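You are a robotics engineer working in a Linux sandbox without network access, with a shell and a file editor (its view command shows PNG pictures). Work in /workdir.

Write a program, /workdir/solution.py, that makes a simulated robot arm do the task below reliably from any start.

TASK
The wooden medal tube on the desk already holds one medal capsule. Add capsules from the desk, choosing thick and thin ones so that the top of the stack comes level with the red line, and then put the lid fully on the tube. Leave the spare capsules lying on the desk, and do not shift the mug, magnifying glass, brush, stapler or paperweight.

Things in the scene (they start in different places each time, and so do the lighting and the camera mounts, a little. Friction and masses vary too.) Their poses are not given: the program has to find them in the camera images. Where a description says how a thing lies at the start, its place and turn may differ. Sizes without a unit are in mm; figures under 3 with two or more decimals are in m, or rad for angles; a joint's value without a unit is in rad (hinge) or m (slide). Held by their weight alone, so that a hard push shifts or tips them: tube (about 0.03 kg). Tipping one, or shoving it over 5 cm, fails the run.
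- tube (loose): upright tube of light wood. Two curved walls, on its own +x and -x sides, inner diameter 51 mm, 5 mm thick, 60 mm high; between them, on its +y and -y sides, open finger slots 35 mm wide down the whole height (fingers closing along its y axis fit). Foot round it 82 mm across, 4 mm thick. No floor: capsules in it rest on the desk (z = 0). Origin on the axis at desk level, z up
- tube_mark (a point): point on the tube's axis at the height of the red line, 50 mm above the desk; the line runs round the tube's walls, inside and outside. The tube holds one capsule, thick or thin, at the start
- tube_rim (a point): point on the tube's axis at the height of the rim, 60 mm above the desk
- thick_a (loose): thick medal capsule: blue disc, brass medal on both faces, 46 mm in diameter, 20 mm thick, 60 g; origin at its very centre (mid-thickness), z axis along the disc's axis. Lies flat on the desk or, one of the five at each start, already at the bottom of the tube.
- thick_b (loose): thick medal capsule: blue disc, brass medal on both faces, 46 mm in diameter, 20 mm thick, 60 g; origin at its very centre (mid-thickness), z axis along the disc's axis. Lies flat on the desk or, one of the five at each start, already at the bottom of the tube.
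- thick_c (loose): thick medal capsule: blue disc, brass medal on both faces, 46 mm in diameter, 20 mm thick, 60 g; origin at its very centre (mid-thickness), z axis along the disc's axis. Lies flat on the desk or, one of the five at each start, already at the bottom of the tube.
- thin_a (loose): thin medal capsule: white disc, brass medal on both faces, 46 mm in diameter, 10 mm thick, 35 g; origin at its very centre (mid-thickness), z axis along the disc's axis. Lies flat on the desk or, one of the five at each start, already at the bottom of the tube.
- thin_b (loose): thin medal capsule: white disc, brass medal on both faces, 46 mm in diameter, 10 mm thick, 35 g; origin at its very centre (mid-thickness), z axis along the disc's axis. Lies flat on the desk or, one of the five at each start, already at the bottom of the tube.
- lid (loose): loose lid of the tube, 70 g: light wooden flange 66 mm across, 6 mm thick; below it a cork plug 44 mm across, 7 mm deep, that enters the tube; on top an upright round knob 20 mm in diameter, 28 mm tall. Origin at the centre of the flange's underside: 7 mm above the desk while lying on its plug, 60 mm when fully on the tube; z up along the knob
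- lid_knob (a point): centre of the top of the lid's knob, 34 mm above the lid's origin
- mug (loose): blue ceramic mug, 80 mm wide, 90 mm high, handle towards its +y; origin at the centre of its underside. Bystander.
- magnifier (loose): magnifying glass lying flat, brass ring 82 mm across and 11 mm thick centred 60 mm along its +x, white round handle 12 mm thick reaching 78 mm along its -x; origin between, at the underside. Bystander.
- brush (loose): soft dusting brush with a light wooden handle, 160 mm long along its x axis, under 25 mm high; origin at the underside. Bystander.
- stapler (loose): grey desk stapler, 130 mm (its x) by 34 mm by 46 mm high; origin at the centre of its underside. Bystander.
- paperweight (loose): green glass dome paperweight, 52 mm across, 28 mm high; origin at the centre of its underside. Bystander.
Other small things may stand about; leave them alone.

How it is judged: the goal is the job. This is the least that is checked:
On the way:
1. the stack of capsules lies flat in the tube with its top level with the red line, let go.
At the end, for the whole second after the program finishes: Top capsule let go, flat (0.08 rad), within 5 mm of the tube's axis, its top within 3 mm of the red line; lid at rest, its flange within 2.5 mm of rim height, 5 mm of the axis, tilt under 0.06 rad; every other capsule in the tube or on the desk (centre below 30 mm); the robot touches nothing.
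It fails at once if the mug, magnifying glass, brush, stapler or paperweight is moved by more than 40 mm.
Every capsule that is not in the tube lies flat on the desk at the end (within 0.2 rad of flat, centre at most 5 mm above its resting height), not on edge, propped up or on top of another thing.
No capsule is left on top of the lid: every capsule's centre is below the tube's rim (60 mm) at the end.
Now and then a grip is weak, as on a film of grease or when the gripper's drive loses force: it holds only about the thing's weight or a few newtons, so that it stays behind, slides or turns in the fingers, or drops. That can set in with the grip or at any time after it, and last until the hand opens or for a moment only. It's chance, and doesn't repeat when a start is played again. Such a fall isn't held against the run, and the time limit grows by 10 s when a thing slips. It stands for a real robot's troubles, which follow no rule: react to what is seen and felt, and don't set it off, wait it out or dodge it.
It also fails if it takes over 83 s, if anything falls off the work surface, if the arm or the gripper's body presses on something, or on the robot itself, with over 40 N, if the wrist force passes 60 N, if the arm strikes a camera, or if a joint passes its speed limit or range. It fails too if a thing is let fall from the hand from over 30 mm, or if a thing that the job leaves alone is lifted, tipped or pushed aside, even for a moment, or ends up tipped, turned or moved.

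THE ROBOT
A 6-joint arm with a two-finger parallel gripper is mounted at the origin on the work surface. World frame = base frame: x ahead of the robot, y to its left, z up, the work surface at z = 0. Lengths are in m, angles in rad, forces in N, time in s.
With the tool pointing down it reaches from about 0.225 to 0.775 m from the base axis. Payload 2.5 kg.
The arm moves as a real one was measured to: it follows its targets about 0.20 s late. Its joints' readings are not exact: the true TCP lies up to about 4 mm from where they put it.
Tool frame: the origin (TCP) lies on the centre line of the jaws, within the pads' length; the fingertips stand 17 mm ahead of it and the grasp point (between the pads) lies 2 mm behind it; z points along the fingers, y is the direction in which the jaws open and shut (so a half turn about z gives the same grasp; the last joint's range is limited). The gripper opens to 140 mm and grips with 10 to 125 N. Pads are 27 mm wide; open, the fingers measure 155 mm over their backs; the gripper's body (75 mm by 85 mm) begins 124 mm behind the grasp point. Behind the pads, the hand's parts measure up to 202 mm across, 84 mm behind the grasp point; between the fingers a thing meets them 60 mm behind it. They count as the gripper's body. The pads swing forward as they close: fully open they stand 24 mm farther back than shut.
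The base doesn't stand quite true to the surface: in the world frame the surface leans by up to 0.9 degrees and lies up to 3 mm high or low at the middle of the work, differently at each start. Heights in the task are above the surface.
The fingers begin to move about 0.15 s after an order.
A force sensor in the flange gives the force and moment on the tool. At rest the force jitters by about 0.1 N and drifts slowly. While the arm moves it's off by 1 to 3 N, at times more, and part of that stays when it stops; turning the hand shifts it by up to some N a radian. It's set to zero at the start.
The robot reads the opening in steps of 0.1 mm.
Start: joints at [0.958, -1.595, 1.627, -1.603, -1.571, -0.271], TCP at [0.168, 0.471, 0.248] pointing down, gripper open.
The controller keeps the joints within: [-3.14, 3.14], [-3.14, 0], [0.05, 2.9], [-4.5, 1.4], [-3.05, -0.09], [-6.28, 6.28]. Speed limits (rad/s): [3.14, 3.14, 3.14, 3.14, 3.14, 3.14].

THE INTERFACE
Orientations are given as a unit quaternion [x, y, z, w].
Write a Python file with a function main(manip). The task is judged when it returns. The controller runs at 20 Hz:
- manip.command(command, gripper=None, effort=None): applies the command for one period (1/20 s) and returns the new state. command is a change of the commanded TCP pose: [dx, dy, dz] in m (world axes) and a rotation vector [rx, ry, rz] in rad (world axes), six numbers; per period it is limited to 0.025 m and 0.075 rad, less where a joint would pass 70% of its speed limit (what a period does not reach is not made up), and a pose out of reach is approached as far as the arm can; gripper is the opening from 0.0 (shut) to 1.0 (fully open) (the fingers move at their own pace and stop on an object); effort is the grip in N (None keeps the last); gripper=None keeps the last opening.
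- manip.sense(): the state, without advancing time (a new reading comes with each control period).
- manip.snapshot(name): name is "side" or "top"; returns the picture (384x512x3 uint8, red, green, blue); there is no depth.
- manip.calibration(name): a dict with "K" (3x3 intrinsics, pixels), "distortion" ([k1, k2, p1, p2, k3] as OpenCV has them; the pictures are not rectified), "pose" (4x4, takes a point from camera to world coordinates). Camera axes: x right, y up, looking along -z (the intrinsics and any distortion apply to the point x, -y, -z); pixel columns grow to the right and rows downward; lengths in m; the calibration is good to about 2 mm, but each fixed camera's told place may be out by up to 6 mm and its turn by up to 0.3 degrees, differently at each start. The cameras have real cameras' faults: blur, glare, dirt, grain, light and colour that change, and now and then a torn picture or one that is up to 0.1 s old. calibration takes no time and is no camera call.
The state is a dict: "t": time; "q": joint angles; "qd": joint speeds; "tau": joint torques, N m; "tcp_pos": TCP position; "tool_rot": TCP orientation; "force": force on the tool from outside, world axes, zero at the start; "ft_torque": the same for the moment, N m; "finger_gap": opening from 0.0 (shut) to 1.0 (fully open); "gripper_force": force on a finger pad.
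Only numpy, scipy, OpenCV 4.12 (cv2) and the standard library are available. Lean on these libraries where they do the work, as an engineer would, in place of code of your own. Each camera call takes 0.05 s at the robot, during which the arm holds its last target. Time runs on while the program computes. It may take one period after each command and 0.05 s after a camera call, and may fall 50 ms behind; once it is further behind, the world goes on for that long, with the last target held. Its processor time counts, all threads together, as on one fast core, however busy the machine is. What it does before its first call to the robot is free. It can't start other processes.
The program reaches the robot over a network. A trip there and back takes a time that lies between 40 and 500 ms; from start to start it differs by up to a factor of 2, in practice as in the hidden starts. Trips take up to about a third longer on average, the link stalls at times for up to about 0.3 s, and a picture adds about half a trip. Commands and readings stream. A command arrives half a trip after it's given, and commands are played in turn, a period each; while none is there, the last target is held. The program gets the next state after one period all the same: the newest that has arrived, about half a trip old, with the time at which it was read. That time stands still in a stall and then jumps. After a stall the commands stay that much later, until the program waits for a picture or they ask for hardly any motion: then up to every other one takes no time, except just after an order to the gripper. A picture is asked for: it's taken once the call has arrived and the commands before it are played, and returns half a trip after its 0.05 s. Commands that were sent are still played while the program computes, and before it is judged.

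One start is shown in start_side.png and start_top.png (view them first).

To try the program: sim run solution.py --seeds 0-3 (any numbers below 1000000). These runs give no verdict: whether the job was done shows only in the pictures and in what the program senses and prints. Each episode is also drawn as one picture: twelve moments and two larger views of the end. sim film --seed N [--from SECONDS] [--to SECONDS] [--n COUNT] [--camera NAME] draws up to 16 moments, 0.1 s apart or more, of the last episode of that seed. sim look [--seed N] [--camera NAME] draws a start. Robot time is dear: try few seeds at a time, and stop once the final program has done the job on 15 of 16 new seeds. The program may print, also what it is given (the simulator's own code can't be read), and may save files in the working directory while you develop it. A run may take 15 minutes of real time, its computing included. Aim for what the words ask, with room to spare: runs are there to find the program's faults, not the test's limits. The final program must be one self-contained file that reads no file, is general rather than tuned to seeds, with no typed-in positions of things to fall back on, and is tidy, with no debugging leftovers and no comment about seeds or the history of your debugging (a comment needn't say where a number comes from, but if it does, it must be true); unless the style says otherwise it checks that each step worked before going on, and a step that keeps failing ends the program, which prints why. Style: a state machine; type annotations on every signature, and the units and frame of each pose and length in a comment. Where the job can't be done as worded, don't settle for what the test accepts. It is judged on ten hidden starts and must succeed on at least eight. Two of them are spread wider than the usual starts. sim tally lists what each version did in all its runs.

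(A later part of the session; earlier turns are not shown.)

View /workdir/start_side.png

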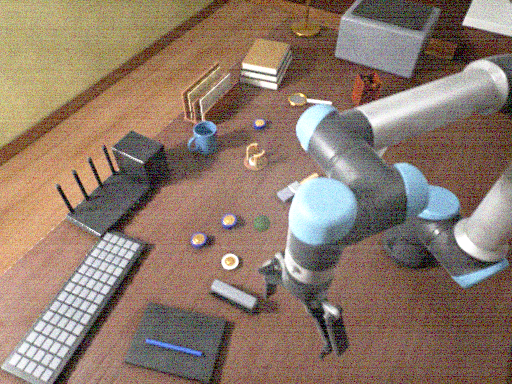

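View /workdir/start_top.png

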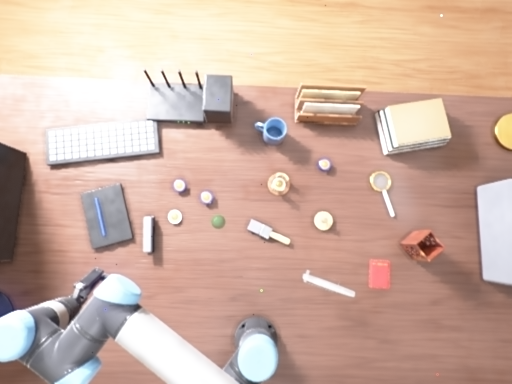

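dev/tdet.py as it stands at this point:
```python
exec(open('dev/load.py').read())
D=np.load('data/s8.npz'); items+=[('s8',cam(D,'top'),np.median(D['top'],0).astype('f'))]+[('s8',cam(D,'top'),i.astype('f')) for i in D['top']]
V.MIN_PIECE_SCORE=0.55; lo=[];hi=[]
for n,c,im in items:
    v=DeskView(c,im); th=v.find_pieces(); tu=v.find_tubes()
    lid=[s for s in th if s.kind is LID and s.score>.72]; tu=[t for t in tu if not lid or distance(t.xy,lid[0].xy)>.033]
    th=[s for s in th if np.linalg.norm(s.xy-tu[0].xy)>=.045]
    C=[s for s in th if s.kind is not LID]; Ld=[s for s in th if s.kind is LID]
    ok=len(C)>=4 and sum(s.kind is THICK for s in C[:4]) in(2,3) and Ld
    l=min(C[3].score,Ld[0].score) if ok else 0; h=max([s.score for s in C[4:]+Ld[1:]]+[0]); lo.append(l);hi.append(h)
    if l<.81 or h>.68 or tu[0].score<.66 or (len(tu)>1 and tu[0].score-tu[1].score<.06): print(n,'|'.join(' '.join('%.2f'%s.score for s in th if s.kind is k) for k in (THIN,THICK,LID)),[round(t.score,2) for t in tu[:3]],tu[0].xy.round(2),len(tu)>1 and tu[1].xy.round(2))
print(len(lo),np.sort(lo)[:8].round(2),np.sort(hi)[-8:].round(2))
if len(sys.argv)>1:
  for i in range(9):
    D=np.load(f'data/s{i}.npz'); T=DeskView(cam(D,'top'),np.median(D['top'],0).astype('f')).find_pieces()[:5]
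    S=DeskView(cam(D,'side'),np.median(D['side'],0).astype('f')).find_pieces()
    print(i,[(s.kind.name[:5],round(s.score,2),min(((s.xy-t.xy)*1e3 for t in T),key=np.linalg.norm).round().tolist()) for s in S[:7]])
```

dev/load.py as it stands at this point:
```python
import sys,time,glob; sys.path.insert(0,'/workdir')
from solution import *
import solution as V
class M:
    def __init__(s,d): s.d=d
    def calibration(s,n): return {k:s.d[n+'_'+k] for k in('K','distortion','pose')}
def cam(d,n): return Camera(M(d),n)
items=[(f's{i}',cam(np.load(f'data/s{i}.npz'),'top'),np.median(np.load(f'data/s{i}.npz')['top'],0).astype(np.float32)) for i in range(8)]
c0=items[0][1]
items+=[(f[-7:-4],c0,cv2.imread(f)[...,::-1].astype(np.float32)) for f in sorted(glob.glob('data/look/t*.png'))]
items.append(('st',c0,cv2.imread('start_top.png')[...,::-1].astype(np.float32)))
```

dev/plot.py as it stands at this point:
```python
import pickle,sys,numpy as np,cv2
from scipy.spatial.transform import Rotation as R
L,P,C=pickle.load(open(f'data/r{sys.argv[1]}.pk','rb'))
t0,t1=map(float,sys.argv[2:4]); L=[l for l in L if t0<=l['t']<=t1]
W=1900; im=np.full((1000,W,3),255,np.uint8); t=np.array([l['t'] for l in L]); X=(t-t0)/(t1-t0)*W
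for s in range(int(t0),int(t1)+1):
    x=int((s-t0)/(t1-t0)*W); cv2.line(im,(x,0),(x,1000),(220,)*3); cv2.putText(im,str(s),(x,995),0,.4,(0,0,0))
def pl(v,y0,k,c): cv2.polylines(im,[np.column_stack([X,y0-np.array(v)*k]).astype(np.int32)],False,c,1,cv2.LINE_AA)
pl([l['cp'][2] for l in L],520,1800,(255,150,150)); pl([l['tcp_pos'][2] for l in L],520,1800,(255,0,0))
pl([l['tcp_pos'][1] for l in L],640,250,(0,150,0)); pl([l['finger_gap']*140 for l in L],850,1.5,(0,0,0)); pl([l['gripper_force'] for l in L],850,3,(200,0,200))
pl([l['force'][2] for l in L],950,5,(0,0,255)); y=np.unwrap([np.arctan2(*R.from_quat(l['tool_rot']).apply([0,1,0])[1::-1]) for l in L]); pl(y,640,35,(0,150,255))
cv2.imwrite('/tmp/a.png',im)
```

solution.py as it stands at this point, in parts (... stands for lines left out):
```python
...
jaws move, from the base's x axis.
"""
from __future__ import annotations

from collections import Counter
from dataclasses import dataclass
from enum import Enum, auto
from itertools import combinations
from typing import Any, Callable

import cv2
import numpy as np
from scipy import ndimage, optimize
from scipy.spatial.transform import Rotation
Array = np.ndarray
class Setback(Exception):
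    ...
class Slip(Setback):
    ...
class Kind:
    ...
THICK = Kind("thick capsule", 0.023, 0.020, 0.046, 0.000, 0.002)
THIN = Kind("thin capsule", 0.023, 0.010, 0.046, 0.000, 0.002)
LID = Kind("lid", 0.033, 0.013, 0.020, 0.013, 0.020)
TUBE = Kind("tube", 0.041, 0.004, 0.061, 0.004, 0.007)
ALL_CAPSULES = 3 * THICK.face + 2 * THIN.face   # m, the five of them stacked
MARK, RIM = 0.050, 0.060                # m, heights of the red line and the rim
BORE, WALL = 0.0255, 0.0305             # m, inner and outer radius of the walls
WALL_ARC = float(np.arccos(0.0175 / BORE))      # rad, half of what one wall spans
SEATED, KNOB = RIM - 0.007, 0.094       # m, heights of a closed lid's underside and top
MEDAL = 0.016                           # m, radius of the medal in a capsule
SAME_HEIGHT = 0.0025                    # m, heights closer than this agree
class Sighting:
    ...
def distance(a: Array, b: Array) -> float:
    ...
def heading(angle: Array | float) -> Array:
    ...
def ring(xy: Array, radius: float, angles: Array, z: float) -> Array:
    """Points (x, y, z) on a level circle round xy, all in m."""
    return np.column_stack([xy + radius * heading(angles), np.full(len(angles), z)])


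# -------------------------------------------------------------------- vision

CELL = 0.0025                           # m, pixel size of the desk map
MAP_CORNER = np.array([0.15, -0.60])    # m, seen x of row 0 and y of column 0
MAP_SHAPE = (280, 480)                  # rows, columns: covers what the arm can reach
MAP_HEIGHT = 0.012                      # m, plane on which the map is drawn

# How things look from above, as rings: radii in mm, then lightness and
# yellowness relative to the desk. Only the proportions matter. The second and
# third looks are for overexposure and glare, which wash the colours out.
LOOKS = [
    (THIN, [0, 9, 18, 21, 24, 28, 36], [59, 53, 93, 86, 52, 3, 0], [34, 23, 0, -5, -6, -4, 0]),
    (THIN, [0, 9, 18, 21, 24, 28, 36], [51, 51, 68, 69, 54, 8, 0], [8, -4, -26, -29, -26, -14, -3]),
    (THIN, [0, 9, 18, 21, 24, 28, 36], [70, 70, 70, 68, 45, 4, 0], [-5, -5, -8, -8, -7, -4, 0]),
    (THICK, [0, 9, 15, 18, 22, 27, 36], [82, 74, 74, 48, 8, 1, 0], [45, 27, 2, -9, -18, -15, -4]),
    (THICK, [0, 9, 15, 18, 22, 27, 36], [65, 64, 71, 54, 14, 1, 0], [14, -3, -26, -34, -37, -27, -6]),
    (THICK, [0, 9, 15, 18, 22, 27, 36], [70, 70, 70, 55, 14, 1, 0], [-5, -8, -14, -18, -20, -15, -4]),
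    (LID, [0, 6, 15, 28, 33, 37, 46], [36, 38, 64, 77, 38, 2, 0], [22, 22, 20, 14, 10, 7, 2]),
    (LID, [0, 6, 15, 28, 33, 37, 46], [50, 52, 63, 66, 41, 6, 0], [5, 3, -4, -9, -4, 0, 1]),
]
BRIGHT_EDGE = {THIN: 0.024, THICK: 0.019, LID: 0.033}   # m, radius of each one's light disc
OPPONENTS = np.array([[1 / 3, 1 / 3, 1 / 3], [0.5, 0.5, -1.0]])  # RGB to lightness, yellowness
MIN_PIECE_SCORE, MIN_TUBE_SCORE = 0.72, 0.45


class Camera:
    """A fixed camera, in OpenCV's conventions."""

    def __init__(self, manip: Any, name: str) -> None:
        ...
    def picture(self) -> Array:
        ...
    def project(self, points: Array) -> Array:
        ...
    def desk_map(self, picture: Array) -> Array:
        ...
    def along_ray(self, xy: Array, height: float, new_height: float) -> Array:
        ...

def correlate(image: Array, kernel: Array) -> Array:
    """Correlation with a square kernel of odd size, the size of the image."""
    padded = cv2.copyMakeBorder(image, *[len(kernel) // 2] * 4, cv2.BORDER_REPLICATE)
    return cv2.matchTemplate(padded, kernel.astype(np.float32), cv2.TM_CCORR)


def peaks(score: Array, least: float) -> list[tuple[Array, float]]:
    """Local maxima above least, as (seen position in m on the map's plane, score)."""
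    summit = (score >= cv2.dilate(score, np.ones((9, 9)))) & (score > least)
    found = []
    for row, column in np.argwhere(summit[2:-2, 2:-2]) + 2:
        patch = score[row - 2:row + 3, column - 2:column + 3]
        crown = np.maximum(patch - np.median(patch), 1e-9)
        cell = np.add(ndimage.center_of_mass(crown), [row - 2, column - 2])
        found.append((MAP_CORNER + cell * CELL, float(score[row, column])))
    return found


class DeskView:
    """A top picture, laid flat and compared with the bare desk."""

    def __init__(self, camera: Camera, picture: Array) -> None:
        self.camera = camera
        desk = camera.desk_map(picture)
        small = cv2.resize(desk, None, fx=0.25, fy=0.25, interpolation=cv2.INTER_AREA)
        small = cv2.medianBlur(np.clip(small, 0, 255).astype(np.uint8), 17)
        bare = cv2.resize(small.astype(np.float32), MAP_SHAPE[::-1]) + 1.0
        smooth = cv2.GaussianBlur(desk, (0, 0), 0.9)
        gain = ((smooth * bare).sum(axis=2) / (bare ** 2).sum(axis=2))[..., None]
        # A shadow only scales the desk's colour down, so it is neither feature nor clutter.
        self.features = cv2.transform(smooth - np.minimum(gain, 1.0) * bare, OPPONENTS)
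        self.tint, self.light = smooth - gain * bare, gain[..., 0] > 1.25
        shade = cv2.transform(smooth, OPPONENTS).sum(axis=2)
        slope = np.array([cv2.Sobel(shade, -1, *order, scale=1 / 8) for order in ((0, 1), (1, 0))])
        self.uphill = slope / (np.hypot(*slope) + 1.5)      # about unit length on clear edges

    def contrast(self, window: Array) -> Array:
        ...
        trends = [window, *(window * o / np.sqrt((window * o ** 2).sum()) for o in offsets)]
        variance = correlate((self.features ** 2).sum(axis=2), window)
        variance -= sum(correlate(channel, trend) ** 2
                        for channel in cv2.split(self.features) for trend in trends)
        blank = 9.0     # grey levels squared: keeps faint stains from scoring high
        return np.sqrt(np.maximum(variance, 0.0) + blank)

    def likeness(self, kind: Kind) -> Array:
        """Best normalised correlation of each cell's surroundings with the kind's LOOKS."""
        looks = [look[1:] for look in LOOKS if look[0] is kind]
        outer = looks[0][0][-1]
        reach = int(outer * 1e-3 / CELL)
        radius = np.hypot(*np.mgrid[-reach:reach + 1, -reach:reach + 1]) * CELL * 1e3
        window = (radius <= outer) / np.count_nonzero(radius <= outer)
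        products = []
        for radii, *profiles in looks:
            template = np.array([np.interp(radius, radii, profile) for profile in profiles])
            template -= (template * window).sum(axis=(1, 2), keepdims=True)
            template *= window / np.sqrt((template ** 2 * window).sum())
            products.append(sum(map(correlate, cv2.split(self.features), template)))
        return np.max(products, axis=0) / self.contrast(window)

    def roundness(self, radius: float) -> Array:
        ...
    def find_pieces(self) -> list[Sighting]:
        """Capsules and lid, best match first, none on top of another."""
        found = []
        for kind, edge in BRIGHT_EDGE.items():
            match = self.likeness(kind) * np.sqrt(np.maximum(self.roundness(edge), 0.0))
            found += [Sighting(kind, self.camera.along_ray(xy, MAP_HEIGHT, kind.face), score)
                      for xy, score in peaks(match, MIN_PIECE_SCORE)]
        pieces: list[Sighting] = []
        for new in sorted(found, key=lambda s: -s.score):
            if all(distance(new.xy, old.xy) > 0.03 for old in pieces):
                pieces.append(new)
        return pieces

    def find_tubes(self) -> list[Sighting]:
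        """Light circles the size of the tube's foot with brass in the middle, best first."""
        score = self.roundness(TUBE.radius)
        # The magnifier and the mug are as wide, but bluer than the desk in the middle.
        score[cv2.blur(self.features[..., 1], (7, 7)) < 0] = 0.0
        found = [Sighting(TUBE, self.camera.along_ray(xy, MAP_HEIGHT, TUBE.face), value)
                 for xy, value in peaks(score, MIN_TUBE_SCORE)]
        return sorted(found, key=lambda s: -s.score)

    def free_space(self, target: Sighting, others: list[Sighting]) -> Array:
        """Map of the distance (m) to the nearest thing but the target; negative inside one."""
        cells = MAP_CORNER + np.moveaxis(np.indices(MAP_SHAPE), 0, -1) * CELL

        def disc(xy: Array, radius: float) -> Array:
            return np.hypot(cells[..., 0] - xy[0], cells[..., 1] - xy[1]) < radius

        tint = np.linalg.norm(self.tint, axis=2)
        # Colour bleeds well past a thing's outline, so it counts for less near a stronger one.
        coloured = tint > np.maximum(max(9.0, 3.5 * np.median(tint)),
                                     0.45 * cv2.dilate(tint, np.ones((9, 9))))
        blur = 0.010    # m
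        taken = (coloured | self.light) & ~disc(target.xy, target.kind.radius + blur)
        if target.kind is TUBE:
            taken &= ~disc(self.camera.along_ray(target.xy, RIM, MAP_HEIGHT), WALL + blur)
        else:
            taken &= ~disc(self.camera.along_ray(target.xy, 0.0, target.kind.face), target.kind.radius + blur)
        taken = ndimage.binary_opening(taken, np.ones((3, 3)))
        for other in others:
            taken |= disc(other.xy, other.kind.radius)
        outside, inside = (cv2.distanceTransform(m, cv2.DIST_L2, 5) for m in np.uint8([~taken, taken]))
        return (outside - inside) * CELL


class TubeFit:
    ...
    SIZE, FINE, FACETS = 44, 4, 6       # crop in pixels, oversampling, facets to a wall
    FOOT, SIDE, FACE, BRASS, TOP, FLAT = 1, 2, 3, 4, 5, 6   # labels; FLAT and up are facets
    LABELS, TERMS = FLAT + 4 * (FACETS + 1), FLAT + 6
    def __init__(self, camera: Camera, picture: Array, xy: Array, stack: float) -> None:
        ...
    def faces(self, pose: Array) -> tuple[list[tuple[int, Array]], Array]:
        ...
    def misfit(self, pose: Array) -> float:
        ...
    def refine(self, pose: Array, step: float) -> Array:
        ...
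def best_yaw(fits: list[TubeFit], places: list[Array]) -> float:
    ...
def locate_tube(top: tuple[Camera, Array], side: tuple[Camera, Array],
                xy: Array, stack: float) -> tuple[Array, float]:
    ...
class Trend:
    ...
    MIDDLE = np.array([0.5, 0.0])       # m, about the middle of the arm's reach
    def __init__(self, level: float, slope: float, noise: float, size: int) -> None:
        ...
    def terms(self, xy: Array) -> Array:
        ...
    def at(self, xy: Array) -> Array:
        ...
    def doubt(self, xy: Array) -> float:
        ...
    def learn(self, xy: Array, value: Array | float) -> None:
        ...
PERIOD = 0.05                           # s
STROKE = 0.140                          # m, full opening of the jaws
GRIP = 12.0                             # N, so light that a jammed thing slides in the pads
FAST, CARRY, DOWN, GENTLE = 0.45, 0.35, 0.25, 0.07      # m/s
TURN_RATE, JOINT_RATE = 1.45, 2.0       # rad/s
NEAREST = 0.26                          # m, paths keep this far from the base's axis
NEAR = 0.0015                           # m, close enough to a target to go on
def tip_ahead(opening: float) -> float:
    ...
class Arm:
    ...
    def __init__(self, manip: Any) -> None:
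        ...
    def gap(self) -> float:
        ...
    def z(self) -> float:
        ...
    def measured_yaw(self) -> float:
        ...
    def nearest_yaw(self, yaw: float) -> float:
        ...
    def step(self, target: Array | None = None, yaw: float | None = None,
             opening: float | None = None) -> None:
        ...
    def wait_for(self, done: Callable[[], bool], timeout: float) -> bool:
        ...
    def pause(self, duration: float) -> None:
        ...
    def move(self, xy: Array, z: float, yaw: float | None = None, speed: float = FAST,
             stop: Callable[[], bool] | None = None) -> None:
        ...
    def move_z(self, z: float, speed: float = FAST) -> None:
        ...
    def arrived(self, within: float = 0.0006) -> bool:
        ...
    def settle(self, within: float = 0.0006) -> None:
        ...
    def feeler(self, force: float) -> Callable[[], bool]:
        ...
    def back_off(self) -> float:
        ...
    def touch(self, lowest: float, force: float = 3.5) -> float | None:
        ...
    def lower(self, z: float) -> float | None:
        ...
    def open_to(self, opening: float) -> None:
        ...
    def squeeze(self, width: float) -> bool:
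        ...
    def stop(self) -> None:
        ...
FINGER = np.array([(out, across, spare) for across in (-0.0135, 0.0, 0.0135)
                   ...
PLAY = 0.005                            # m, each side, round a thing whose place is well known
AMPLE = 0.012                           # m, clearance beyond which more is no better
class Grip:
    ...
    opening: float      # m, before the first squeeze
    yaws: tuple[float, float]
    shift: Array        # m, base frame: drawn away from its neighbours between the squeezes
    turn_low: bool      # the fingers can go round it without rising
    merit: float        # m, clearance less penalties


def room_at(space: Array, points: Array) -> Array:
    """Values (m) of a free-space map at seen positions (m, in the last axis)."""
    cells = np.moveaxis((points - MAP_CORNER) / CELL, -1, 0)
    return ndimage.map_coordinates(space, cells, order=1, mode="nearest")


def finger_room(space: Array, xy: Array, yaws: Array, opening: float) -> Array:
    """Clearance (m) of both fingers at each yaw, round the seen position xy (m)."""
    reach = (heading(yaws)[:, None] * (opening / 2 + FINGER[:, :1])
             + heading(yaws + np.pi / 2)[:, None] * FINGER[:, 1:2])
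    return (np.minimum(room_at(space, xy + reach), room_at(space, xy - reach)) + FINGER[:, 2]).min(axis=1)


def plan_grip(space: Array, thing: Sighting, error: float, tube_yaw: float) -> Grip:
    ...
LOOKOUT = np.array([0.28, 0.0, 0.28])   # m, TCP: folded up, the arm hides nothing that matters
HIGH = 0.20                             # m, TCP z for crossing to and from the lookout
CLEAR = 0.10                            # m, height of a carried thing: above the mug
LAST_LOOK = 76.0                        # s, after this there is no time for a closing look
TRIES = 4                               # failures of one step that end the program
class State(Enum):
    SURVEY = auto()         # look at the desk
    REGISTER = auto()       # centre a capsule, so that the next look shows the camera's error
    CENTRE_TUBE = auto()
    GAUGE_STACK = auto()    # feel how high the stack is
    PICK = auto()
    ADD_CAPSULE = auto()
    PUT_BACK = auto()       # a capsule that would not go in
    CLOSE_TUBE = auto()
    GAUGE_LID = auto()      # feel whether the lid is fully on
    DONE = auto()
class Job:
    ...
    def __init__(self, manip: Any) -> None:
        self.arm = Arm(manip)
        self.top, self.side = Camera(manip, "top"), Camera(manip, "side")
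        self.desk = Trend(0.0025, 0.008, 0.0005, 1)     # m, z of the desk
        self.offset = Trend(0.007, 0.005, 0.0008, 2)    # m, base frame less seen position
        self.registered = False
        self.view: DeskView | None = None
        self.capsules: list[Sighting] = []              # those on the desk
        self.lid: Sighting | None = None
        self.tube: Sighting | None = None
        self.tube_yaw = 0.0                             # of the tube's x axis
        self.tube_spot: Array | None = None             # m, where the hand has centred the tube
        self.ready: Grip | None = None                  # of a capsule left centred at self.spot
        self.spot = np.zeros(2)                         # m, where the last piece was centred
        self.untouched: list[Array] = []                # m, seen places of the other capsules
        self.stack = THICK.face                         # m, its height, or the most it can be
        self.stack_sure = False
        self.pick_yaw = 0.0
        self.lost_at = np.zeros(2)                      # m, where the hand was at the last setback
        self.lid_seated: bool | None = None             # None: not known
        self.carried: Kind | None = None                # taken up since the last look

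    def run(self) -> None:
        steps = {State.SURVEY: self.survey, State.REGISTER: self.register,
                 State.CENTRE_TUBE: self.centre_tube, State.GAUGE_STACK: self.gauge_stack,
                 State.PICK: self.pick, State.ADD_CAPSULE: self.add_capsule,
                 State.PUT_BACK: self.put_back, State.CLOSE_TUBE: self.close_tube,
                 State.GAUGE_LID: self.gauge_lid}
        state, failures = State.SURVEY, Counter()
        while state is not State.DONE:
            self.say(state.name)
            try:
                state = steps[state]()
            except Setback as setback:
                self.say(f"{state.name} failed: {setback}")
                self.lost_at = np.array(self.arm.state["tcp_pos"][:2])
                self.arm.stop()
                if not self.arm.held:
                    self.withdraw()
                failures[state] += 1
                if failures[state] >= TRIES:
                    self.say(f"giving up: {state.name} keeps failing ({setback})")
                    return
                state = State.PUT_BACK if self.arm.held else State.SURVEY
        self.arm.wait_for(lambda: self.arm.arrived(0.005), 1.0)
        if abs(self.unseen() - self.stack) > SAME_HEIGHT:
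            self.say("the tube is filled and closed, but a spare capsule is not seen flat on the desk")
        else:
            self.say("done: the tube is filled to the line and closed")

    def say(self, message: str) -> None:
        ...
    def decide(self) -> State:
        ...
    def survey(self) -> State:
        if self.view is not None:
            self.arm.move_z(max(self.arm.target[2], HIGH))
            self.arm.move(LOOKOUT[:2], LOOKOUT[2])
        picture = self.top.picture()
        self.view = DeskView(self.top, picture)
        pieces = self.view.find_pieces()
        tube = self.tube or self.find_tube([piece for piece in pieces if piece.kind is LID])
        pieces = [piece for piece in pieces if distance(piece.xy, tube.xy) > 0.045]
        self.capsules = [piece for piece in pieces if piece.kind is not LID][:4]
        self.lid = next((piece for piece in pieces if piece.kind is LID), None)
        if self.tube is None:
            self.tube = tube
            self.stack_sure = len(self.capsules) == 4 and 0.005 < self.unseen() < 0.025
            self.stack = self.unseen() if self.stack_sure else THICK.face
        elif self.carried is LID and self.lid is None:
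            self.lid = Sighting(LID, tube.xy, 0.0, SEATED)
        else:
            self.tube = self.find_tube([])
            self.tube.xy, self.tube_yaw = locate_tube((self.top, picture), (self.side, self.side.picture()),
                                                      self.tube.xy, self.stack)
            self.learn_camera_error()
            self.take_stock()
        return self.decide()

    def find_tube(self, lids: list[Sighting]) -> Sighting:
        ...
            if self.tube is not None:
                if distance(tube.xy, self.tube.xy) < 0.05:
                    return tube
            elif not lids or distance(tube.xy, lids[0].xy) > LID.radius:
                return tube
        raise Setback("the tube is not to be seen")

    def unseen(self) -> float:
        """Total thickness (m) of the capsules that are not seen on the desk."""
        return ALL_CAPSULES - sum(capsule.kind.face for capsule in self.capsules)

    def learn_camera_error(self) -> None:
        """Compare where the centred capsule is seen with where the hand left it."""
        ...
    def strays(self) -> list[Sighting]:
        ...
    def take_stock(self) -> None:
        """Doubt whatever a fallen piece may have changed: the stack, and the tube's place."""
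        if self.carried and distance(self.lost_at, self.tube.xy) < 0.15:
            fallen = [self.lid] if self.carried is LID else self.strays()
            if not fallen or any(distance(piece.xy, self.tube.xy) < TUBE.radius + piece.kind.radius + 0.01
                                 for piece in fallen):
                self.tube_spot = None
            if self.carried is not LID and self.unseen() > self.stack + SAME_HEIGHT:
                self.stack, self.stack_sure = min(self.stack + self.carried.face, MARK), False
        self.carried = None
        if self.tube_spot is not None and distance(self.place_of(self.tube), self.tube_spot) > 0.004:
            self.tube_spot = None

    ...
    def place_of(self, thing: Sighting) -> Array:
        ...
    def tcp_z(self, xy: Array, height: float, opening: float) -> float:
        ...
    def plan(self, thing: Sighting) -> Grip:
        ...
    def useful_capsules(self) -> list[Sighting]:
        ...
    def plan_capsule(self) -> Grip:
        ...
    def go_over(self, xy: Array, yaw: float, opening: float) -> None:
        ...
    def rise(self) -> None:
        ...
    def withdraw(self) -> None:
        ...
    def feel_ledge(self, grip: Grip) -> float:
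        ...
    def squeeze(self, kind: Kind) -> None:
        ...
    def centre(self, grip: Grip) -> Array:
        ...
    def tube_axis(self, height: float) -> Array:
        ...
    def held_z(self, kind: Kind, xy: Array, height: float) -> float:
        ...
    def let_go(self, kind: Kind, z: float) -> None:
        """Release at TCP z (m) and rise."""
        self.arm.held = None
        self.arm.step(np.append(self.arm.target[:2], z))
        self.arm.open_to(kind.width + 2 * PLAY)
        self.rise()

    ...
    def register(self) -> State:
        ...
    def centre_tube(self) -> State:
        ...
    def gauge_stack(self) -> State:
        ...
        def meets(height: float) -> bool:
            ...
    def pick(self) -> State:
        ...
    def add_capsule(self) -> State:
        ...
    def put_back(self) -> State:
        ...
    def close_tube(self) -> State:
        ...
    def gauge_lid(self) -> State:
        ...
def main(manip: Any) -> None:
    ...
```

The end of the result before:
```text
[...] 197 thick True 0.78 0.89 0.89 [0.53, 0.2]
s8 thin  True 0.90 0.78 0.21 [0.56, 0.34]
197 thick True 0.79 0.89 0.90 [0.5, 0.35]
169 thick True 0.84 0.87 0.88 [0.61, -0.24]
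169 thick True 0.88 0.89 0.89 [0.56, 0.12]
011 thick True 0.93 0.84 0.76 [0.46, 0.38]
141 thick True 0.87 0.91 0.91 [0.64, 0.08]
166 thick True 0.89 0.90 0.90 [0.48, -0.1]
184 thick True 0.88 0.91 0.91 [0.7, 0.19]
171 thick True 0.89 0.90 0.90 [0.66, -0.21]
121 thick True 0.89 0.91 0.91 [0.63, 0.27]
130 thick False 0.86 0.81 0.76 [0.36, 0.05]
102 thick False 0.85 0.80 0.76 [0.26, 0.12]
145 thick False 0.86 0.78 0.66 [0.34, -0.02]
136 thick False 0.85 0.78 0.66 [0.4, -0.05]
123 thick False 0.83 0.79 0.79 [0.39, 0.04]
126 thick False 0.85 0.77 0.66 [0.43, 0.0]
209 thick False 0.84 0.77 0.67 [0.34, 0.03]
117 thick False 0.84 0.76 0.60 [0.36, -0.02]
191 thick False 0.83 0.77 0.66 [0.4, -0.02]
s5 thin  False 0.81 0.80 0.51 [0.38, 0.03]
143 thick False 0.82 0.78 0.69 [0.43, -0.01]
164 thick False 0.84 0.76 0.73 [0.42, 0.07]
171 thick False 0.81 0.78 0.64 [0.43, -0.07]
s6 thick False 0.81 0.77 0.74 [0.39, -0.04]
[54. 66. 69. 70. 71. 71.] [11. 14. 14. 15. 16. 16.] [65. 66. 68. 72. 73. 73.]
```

```bash
cd /workdir; python3 - <<'E'
s=open('solution.py').read()
def R(a,b):
    global s
    assert s.count(a)==1,a
    s=s.replace(a,b)
R('''Only the proportions matter. The second and
# third looks are for overexposure and glare, which wash the colours out.''','''Only the proportions matter. The further looks
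# of a kind are for overexposure and glare, which wash colours out, and for dull brass.''')
R('''    (LID, [0, 6, 15, 28, 33, 37, 46], [36,''','''    (THICK, [0, 9, 15, 18, 22, 27, 36], [46, 42, 33, 19, 3, 1, 0], [30, 10, -13, -22, -26, -20, -5]),
    (LID, [0, 6, 15, 28, 33, 37, 46], [36,''')
R("self.likeness(kind) * np.sqrt(np.maximum(self.roundness(edge), 0.0))","self.likeness(kind) * np.maximum(self.roundness(edge), 0.0)")
open('solution.py','w').write(s)
E
cat > dev/t9.py <<'E'
exec(open('dev/load.py').read())
import pickle
V.MIN_PIECE_SCORE=0.5
S=[]
for i in range(9):
    D=np.load(f'data/s{i}.npz'); S.append((f's{i}',D,np.median(D['top'],0),np.median(D['side'],0)))
for f in glob.glob('data/r*.pk'):
    L,P,C=pickle.load(open(f,'rb')); i=[k for k,p in enumerate(P) if p[1]=='side'][0]
    if P[i][0]<3: i+=6
    S.append((f[-8:-3],C,np.median([p[2] for p in P[i-3:i]],0),np.median([p[2] for p in P[i:i+3]],0)))
for n,D,a,b in S:
    c=cam(D,'top'); v=DeskView(c,a.astype('f')); cs=cam(D,'side'); w=DeskView(cs,b.astype('f')); t=[t for t in v.find_tubes() if abs(t.xy[1])<.22][0]
    Lk={k:cv2.dilate(w.likeness(k),np.ones((15,15))) for k in(THICK,THIN,LID)}; Y=cv2.dilate(cv2.blur(w.features[...,1],(5,5))-cv2.blur(w.features[...,1],(19,19)),np.ones((13,13)))
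    print(n,*['%s %.2f/%.2f/%.0f |'%(s.kind.name[:5],s.score,room_at(Lk[s.kind],cs.along_ray(s.xy,s.kind.face,MAP_HEIGHT)[None])[0],room_at(Y,cs.along_ray(s.xy,s.kind.face,MAP_HEIGHT)[None])[0]) for s in v.find_pieces() if distance(s.xy,t.xy)>.045])
E
OMP_NUM_THREADS=1 python3 dev/t9.py; sed -i 's/V.MIN_PIECE_SCORE=0.55; lo/V.MIN_PIECE_SCORE=0.5; lo/; s/if l<.81.*tu\[1\].score<.06):/if l<.76 or h>.68:/; s/s.score>.72/s.score>.65/' dev/tdet.py; OMP_NUM_THREADS=1 python3 dev/tdet.py
```

```text
s0 thick 0.94/0.79/94 | thin  0.94/0.92/69 | thin  0.93/0.92/70 | thick 0.93/0.85/95 | lid 0.92/0.93/18 |
s1 thin  0.94/0.92/68 | thin  0.94/0.93/60 | lid 0.91/0.83/27 | thick 0.91/0.83/68 | thick 0.90/0.62/97 |
s2 thin  0.94/0.91/66 | thin  0.94/0.90/68 | thick 0.91/0.05/3 | thick 0.90/0.80/93 | lid 0.82/0.89/32 | lid 0.52/0.03/1 |
s3 thin  0.94/0.90/57 | thin  0.91/0.36/11 | thick 0.91/0.76/83 | thick 0.89/0.67/73 | lid 0.78/0.90/13 | thick 0.50/0.29/7 |
s4 thin  0.94/0.91/55 | thick 0.90/0.83/83 | thick 0.90/0.79/79 | thick 0.89/0.69/77 | lid 0.88/0.89/18 | thin  0.50/0.05/5 |
s5 thin  0.95/0.61/31 | thin  0.94/0.91/39 | thick 0.92/0.71/75 | thick 0.92/0.76/30 | lid 0.92/0.79/56 | thin  0.64/0.35/6 |
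s6 lid 0.93/0.88/13 | thin  0.91/0.88/51 | thin  0.90/0.93/56 | thick 0.86/0.73/68 | thick 0.81/0.77/87 | thick 0.62/0.44/14 | thick 0.51/0.77/-3 |
s7 thin  0.93/0.84/64 | lid 0.93/0.51/5 | thick 0.92/0.77/83 | thick 0.91/0.73/94 | thick 0.91/0.77/90 |
s8 thick 0.90/0.35/4 | lid 0.87/0.46/41 | thick 0.86/0.71/77 | thin  0.70/0.85/66 | thick 0.67/0.73/81 | thin  0.50/0.57/7 |
92288 thin  0.93/0.91/64 | thin  0.92/0.90/67 | thick 0.89/0.77/102 | thick 0.88/0.81/98 | lid 0.81/0.89/35 |
30400 thin  0.94/0.92/66 | thin  0.94/0.95/54 | thick 0.91/0.83/70 | thick 0.90/0.79/97 | lid 0.90/0.82/31 |
17888 thin  0.93/0.87/58 | lid 0.92/0.90/37 | thick 0.92/0.71/72 | thick 0.91/0.71/79 | thick 0.91/0.72/98 |
92992 thin  0.94/0.89/59 | thin  0.91/0.82/44 | thick 0.90/0.76/84 | thick 0.87/0.66/76 | lid 0.79/0.90/14 | thick 0.52/0.66/5 |
67456 thin  0.94/0.89/42 | thin  0.94/0.89/43 | thick 0.94/0.87/81 | thick 0.94/0.83/84 | lid 0.90/0.92/18 | thick 0.51/0.65/23 |
47296 thin  0.93/0.90/67 | thin  0.93/0.82/62 | lid 0.90/0.91/44 | thick 0.89/0.76/92 | thick 0.87/0.74/98 |
49440 thin  0.91/0.88/68 | lid 0.90/0.88/24 | thick 0.90/0.83/81 | thick 0.89/0.82/86 | thin  0.84/0.92/66 | thin  0.53/0.72/-2 |
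96512 thin  0.95/0.88/55 | thin  0.93/0.85/25 | thick 0.93/0.73/24 | thick 0.93/0.69/64 | lid 0.92/0.76/57 | thin  0.65/0.66/-3 |
09408 thin  0.94/0.91/61 | thick 0.91/0.83/79 | thick 0.90/0.78/80 | thick 0.89/0.71/79 | lid 0.88/0.89/14 |
27712 lid 0.92/0.90/11 | thin  0.89/0.92/65 | thin  0.89/0.88/62 | thick 0.84/0.70/98 | thick 0.80/0.76/99 | thick 0.61/0.49/11 |
102 0.94 0.91|0.94 0.92 0.68|0.89 [0.86, 0.7, 0.61] [ 0.43 -0.03] [ 0.26 -0.44]
130 0.93|0.92 0.90 0.90 0.70|0.89 [0.88, 0.72, 0.57] [ 0.49 -0.11] [ 0.23 -0.43]
169 0.89 0.87|0.78 0.75 0.53|0.81 [0.78, 0.61, 0.55] [ 0.53 -0.03] [ 0.24 -0.45]
197 0.89|0.89 0.75 0.74 0.55|0.92 [0.83, 0.65, 0.65] [0.47 0.01] [ 0.24 -0.48]
s8 0.70 0.50|0.90 0.86 0.67|0.87 [0.88, 0.59, 0.58] [ 0.47 -0.09] [ 0.21 -0.45]
s8 0.77|0.90 0.86 0.63|0.87 [0.88, 0.61, 0.59] [ 0.47 -0.09] [ 0.21 -0.45]
s8 0.70 0.50|0.90 0.86 0.67|0.87 [0.88, 0.59, 0.58] [ 0.47 -0.09] [ 0.21 -0.45]
s8 0.63 0.51|0.90 0.87 0.74|0.86 [0.88, 0.58, 0.55] [ 0.47 -0.09] [ 0.25 -0.45]
124 [0.63 0.63 0.67 0.67 0.74 0.75 0.78 0.79] [0.65 0.65 0.65 0.66 0.66 0.67 0.68 0.7 ]
```

```bash
cd /workdir; python3 - <<'E'
s=open('solution.py').read()
def R(a,b):
    global s
    assert s.count(a)==1,a
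    s=s.replace(a,b)
R("MIN_PIECE_SCORE, MIN_TUBE_SCORE = 0.72, 0.45","""FAINT, PLAIN = 0.50, 0.76               # scores: a match in between needs a second opinion
MIN_TUBE_SCORE = 0.20""")
R("peaks(match, MIN_PIECE_SCORE)","peaks(match, FAINT)")
R('"""A top picture, laid flat','"""A picture, laid flat')
R("    def likeness(self, kind","    @cache\n    def likeness(self, kind")
R("from itertools import","from functools import cache\nfrom itertools import")
a=s.index('    def find_tubes('); b=s.index('    def free_space')
s=s[:a]+'''    def confirms(self, piece: Sighting) -> bool:
        """Does this view bear out a piece faintly seen by the other camera?"""
        if piece.kind is LID:
            evidence, least = self.likeness(LID), 0.75
        else:
            yellow = self.features[..., 1]
            evidence, least = cv2.blur(yellow, (5, 5)) - cv2.blur(yellow, (19, 19)), 35.0   # the medal
        xy = self.camera.along_ray(piece.xy, piece.kind.face, MAP_HEIGHT)
        return bool(sample(cv2.dilate(evidence, np.ones((13, 13))), xy[None])[0] > least)

    def find_tubes(self) -> list[Sighting]:
        """Light circles the size of the tube's foot with a capsule inside, best first."""
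        capsule = cv2.dilate(np.maximum(self.likeness(THICK), self.likeness(THIN)), np.ones((7, 7)))
        score = self.roundness(TUBE.radius) * np.clip(capsule, 0.0, 0.55)
        # The magnifier and the mug are as wide, but bluer than the desk in the middle.
        score[cv2.blur(self.features[..., 1], (7, 7)) < 0] = 0.0
        found = [Sighting(TUBE, self.camera.along_ray(xy, MAP_HEIGHT, TUBE.face), value)
                 for xy, value in peaks(score, MIN_TUBE_SCORE)]
        return sorted(found, key=lambda s: -s.score)

'''+s[b:]
a=s.index('def room_at('); b=s.index('def finger_room')
s=s[:a]+s[b:]
s=s.replace('room_at(','sample(')
R('def peaks(','''def sample(values: Array, points: Array) -> Array:
    """A desk map's values at seen positions (m, in the last axis)."""
    cells = np.moveaxis((points - MAP_CORNER) / CELL, -1, 0)
    return ndimage.map_coordinates(values, cells, order=1, mode="nearest")


def peaks(''')
a=s.index('        picture = self.top.picture()'); b=s.index('    def unseen(')
s=s[:a]+'''        top, side = (self.top, self.top.picture()), (self.side, self.side.picture())
        self.view, side_view = DeskView(*top), DeskView(*side)
        pieces = [piece for piece in self.view.find_pieces()
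                  if piece.score > PLAIN or side_view.confirms(piece)]
        tube = self.tube or self.find_tube(pieces)
        pieces = [piece for piece in pieces if distance(piece.xy, tube.xy) > 0.045
                  and (piece.score > PLAIN or distance(piece.xy, tube.xy) > 0.055)]
        self.capsules = [piece for piece in pieces if piece.kind is not LID][:4]
        self.lid = next((piece for piece in pieces if piece.kind is LID), None)
        if not self.stack_sure and not self.untouched:
            # At the start, the one capsule that is not on the desk is in the tube.
            self.stack_sure = len(self.capsules) == 4 and 0.005 < self.unseen() < 0.025
            self.stack = self.unseen() if self.stack_sure else THICK.face
        if self.tube is None:
            self.tube = tube
        elif self.carried is LID and self.lid is None and self.lost_near_tube():
            self.lid = Sighting(LID, tube.xy, 0.0, SEATED)
        else:
            rough = self.find_tube(pieces).xy
            self.tube.xy, self.tube_yaw = locate_tube(top, side, rough, self.stack)
            self.learn_camera_error()
            self.take_stock()
        return self.decide()

    def find_tube(self, pieces: list[Sighting]) -> Sighting:
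        """The best match that is not a plain piece and, once the tube is known, is near it."""
        for tube in self.view.find_tubes():
            taken = any(piece.score > PLAIN and distance(tube.xy, piece.xy) < 0.04 for piece in pieces)
            if not taken and (self.tube is None or distance(tube.xy, self.tube.xy) < 0.05):
                return tube
        raise Setback("the tube is not to be seen")

    def lost_near_tube(self) -> bool:
        """Did the carried piece leave the hand within a fall's reach of the tube?"""
        return distance(self.lost_at, self.tube.xy) < 0.15

'''+s[b:]
R("if self.carried and distance(self.lost_at, self.tube.xy) < 0.15:","if self.carried and self.lost_near_tube():")
R("# m, where the hand was at the last setback","# m, where the hand last parted with a thing")
R('''                self.lost_at = np.array(self.arm.state["tcp_pos"][:2])
''','''                if isinstance(setback, Slip):
                    self.lost_at = np.array(self.arm.state["tcp_pos"][:2])
''')
R('''        self.arm.held = None
        self.arm.step(np.append''','''        self.arm.held, self.lost_at = None, self.arm.target[:2]
        self.arm.step(np.append''')
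open('solution.py','w').write(s)
E
cat > dev/tdet.py <<'E'
exec(open('dev/load.py').read())
import pickle
D=np.load('data/s8.npz'); items+=[('s8',cam(D,'top'),np.median(D['top'],0).astype('f'))]
for f in glob.glob('data/r*.pk'):
    L,P,C=pickle.load(open(f,'rb')); T=[p[2] for p in P if p[1]=='top']
    items+=[(f[-8:-3]+'_%d'%i,cam(C,'top'),np.median(T[i:i+3],0).astype('f')) for i in range(3,len(T)-3,3)]
A=[]
for n,c,im in items:
    t=time.process_time(); v=DeskView(c,im); th=v.find_pieces(); tu=v.find_tubes(); t=time.process_time()-t
    t0=[t for t in tu if abs(t.xy[1])<.22 and not any(p.score>.76 and distance(p.xy,t.xy)<.04 for p in th)][0]
    rest=[t for t in tu if distance(t.xy,t0.xy)>.03 and not any(p.score>.76 and distance(p.xy,t.xy)<.04 for p in th)]
    ins=max([p.score for p in th if distance(p.xy,t0.xy)<.045]+[0])
    A.append((t0.score,rest[0].score if rest else 0,ins))
    if A[-1][0]-A[-1][1]<.09 or ins>.68: print(n,np.round(A[-1],2),t0.xy.round(2),rest and rest[0].xy.round(2))
A=np.array(A); print(t,len(A),np.sort(A[:,0])[:6].round(2),np.sort(A[:,1])[-6:].round(2),np.sort(A[:,2])[-6:].round(2))
E
OMP_NUM_THREADS=1 python3 dev/tdet.py
```

```text
s1 [0.32 0.35 0.  ] [0.6  0.01] [ 0.25 -0.44]
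s4 [0.39 0.35 0.57] [ 0.67 -0.03] [ 0.25 -0.45]
101 [0.42 0.36 0.58] [ 0.67 -0.01] [ 0.27 -0.47]
109 [0.43 0.37 0.66] [0.61 0.11] [ 0.26 -0.43]
110 [0.46 0.37 0.62] [ 0.58 -0.01] [ 0.25 -0.47]
114 [0.36 0.32 0.  ] [ 0.65 -0.16] [ 0.23 -0.45]
Traceback (most recent call last):
  File "/workdir/dev/tdet.py", line 10, in <module>
    t0=[t for t in tu if abs(t.xy[1])<.22 and not any(p.score>.76 and distance(p.xy,t.xy)<.04 for p in th)][0]
       ~~~~~~~~~~~~~~~~~~~~~~~~~~~~~~~~~~~~~~~~~~~~~~~~~~~~~~~~~~~~~~~~~~~~~~~~~~~~~~~~~~~~~~~~~~~~~~~~~~~~^^^
IndexError: list index out of range
```

```bash
cd /workdir; python3 - <<'E'
s=open('solution.py').read()
def R(a,b):
    global s
    assert s.count(a)==1,a
    s=s.replace(a,b)
a=s.index('        """Light circles the size of the tube'); b=s.index('        found = [Sighting(TUBE')
s=s[:a]+'''        """Light circles the size of the tube's foot with brass in the middle, best first."""
        red, green, blue = cv2.split(cv2.blur(self.excess, (5, 5)))
        brass = green - blue - np.maximum(red - green, 0.0) / 2     # yellow, but not red
        score = self.roundness(TUBE.radius) * np.clip(cv2.dilate(brass, np.ones((5, 5))) / 12.0, 0.0, 1.0)
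'''+s[b:]
R("        self.features = cv2.transform(smooth - np.minimum(gain, 1.0) * bare, OPPONENTS)\n","        self.excess = smooth - np.minimum(gain, 1.0) * bare\n        self.features = cv2.transform(self.excess, OPPONENTS)\n")
R("MIN_TUBE_SCORE = 0.20","MIN_TUBE_SCORE = 0.40")
R("    @cache\n",""); R("from functools import cache\n","")
open('solution.py','w').write(s)
E
sed -i 's/<.09 or/<.15 or/' dev/tdet.py; OMP_NUM_THREADS=1 python3 dev/tdet.py
```

```text
109 [0.78 0.65 0.66] [0.61 0.11] [0.2  0.54]
117 [0.88 0.   0.74] [ 0.48 -0.11] []
130 [0.88 0.57 0.71] [ 0.49 -0.11] [0.19 0.56]
131 [0.9  0.   0.68] [0.53 0.05] []
140 [0.87 0.54 0.73] [ 0.43 -0.07] [0.16 0.55]
158 [0.76 0.   0.7 ] [0.63 0.07] []
179 [0.87 0.51 0.72] [0.6  0.08] [0.16 0.55]
181 [0.54 0.66 0.6 ] [0.71 0.12] [0.22 0.55]
184 [0.81 0.   0.74] [ 0.57 -0.03] []
186 [0.79 0.73 0.  ] [0.65 0.05] [0.19 0.53]
198 [0.78 0.   0.71] [0.62 0.12] []
199 [0.86 0.73 0.  ] [ 0.58 -0.  ] [0.19 0.53]
200 [0.89 0.63 0.73] [ 0.46 -0.03] [0.17 0.53]
201 [0.9  0.62 0.72] [0.56 0.06] [0.17 0.55]
0.16371165099999985 140 [0.54 0.66 0.69 0.7  0.71 0.71] [0.63 0.65 0.66 0.68 0.73 0.73] [0.72 0.72 0.73 0.73 0.74 0.74]
```

```bash
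cd /workdir; python3 - <<'E'
s=open('solution.py').read()
a=s.index('        """The best match that is not a plain'); b=s.index('        raise Setback("the tube is not to be seen")')
s=s[:a]+'''        """The best match that is neither the lid nor the hand; later, the one near the known tube."""
        for tube in self.view.find_tubes():
            if self.tube:
                if distance(tube.xy, self.tube.xy) < 0.05:
                    return tube
            elif distance(tube.xy, self.arm.target[:2]) > 0.15 and not any(
                    piece.kind is LID and piece.score > tube.score and distance(tube.xy, piece.xy) < 0.04
                    for piece in pieces):
                return tube
'''+s[b:]
open('solution.py','w').write(s)
E
cat > dev/tdet2.py <<'E'
exec(open('dev/load.py').read())
o=[];mg=[]
for n,c,im in items:
    v=DeskView(c,im); th=[p for p in v.find_pieces() if p.score>.76]
    tu=[t for t in v.find_tubes() if distance(t.xy,np.array([.168,.471]))>.15 and not any(p.kind is LID and p.score>t.score and distance(p.xy,t.xy)<.04 for p in th)]
    r=[t.score for t in tu if distance(t.xy,tu[0].xy)>.03]; mg.append(tu[0].score-max(r+[0]))
    r,k=((tu[0].xy-MAP_CORNER)/CELL).round().astype(int); o.append(cv2.resize(np.clip(c.desk_map(im)[r-25:r+25,k-25:k+25,::-1],0,255).astype(np.uint8),None,fx=2,fy=2))
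print(np.sort(mg)[:8].round(2))
cv2.imwrite('/tmp/a.png',np.vstack([np.hstack(o[i:i+15]) for i in range(0,120,15)]))
E
OMP_NUM_THREADS=1 python3 dev/tdet2.py
```

View /tmp/a.png

View /workdir/data/look/t181.png

```text
[0.07 0.35 0.4  0.42 0.42 0.43 0.45 0.45]
```

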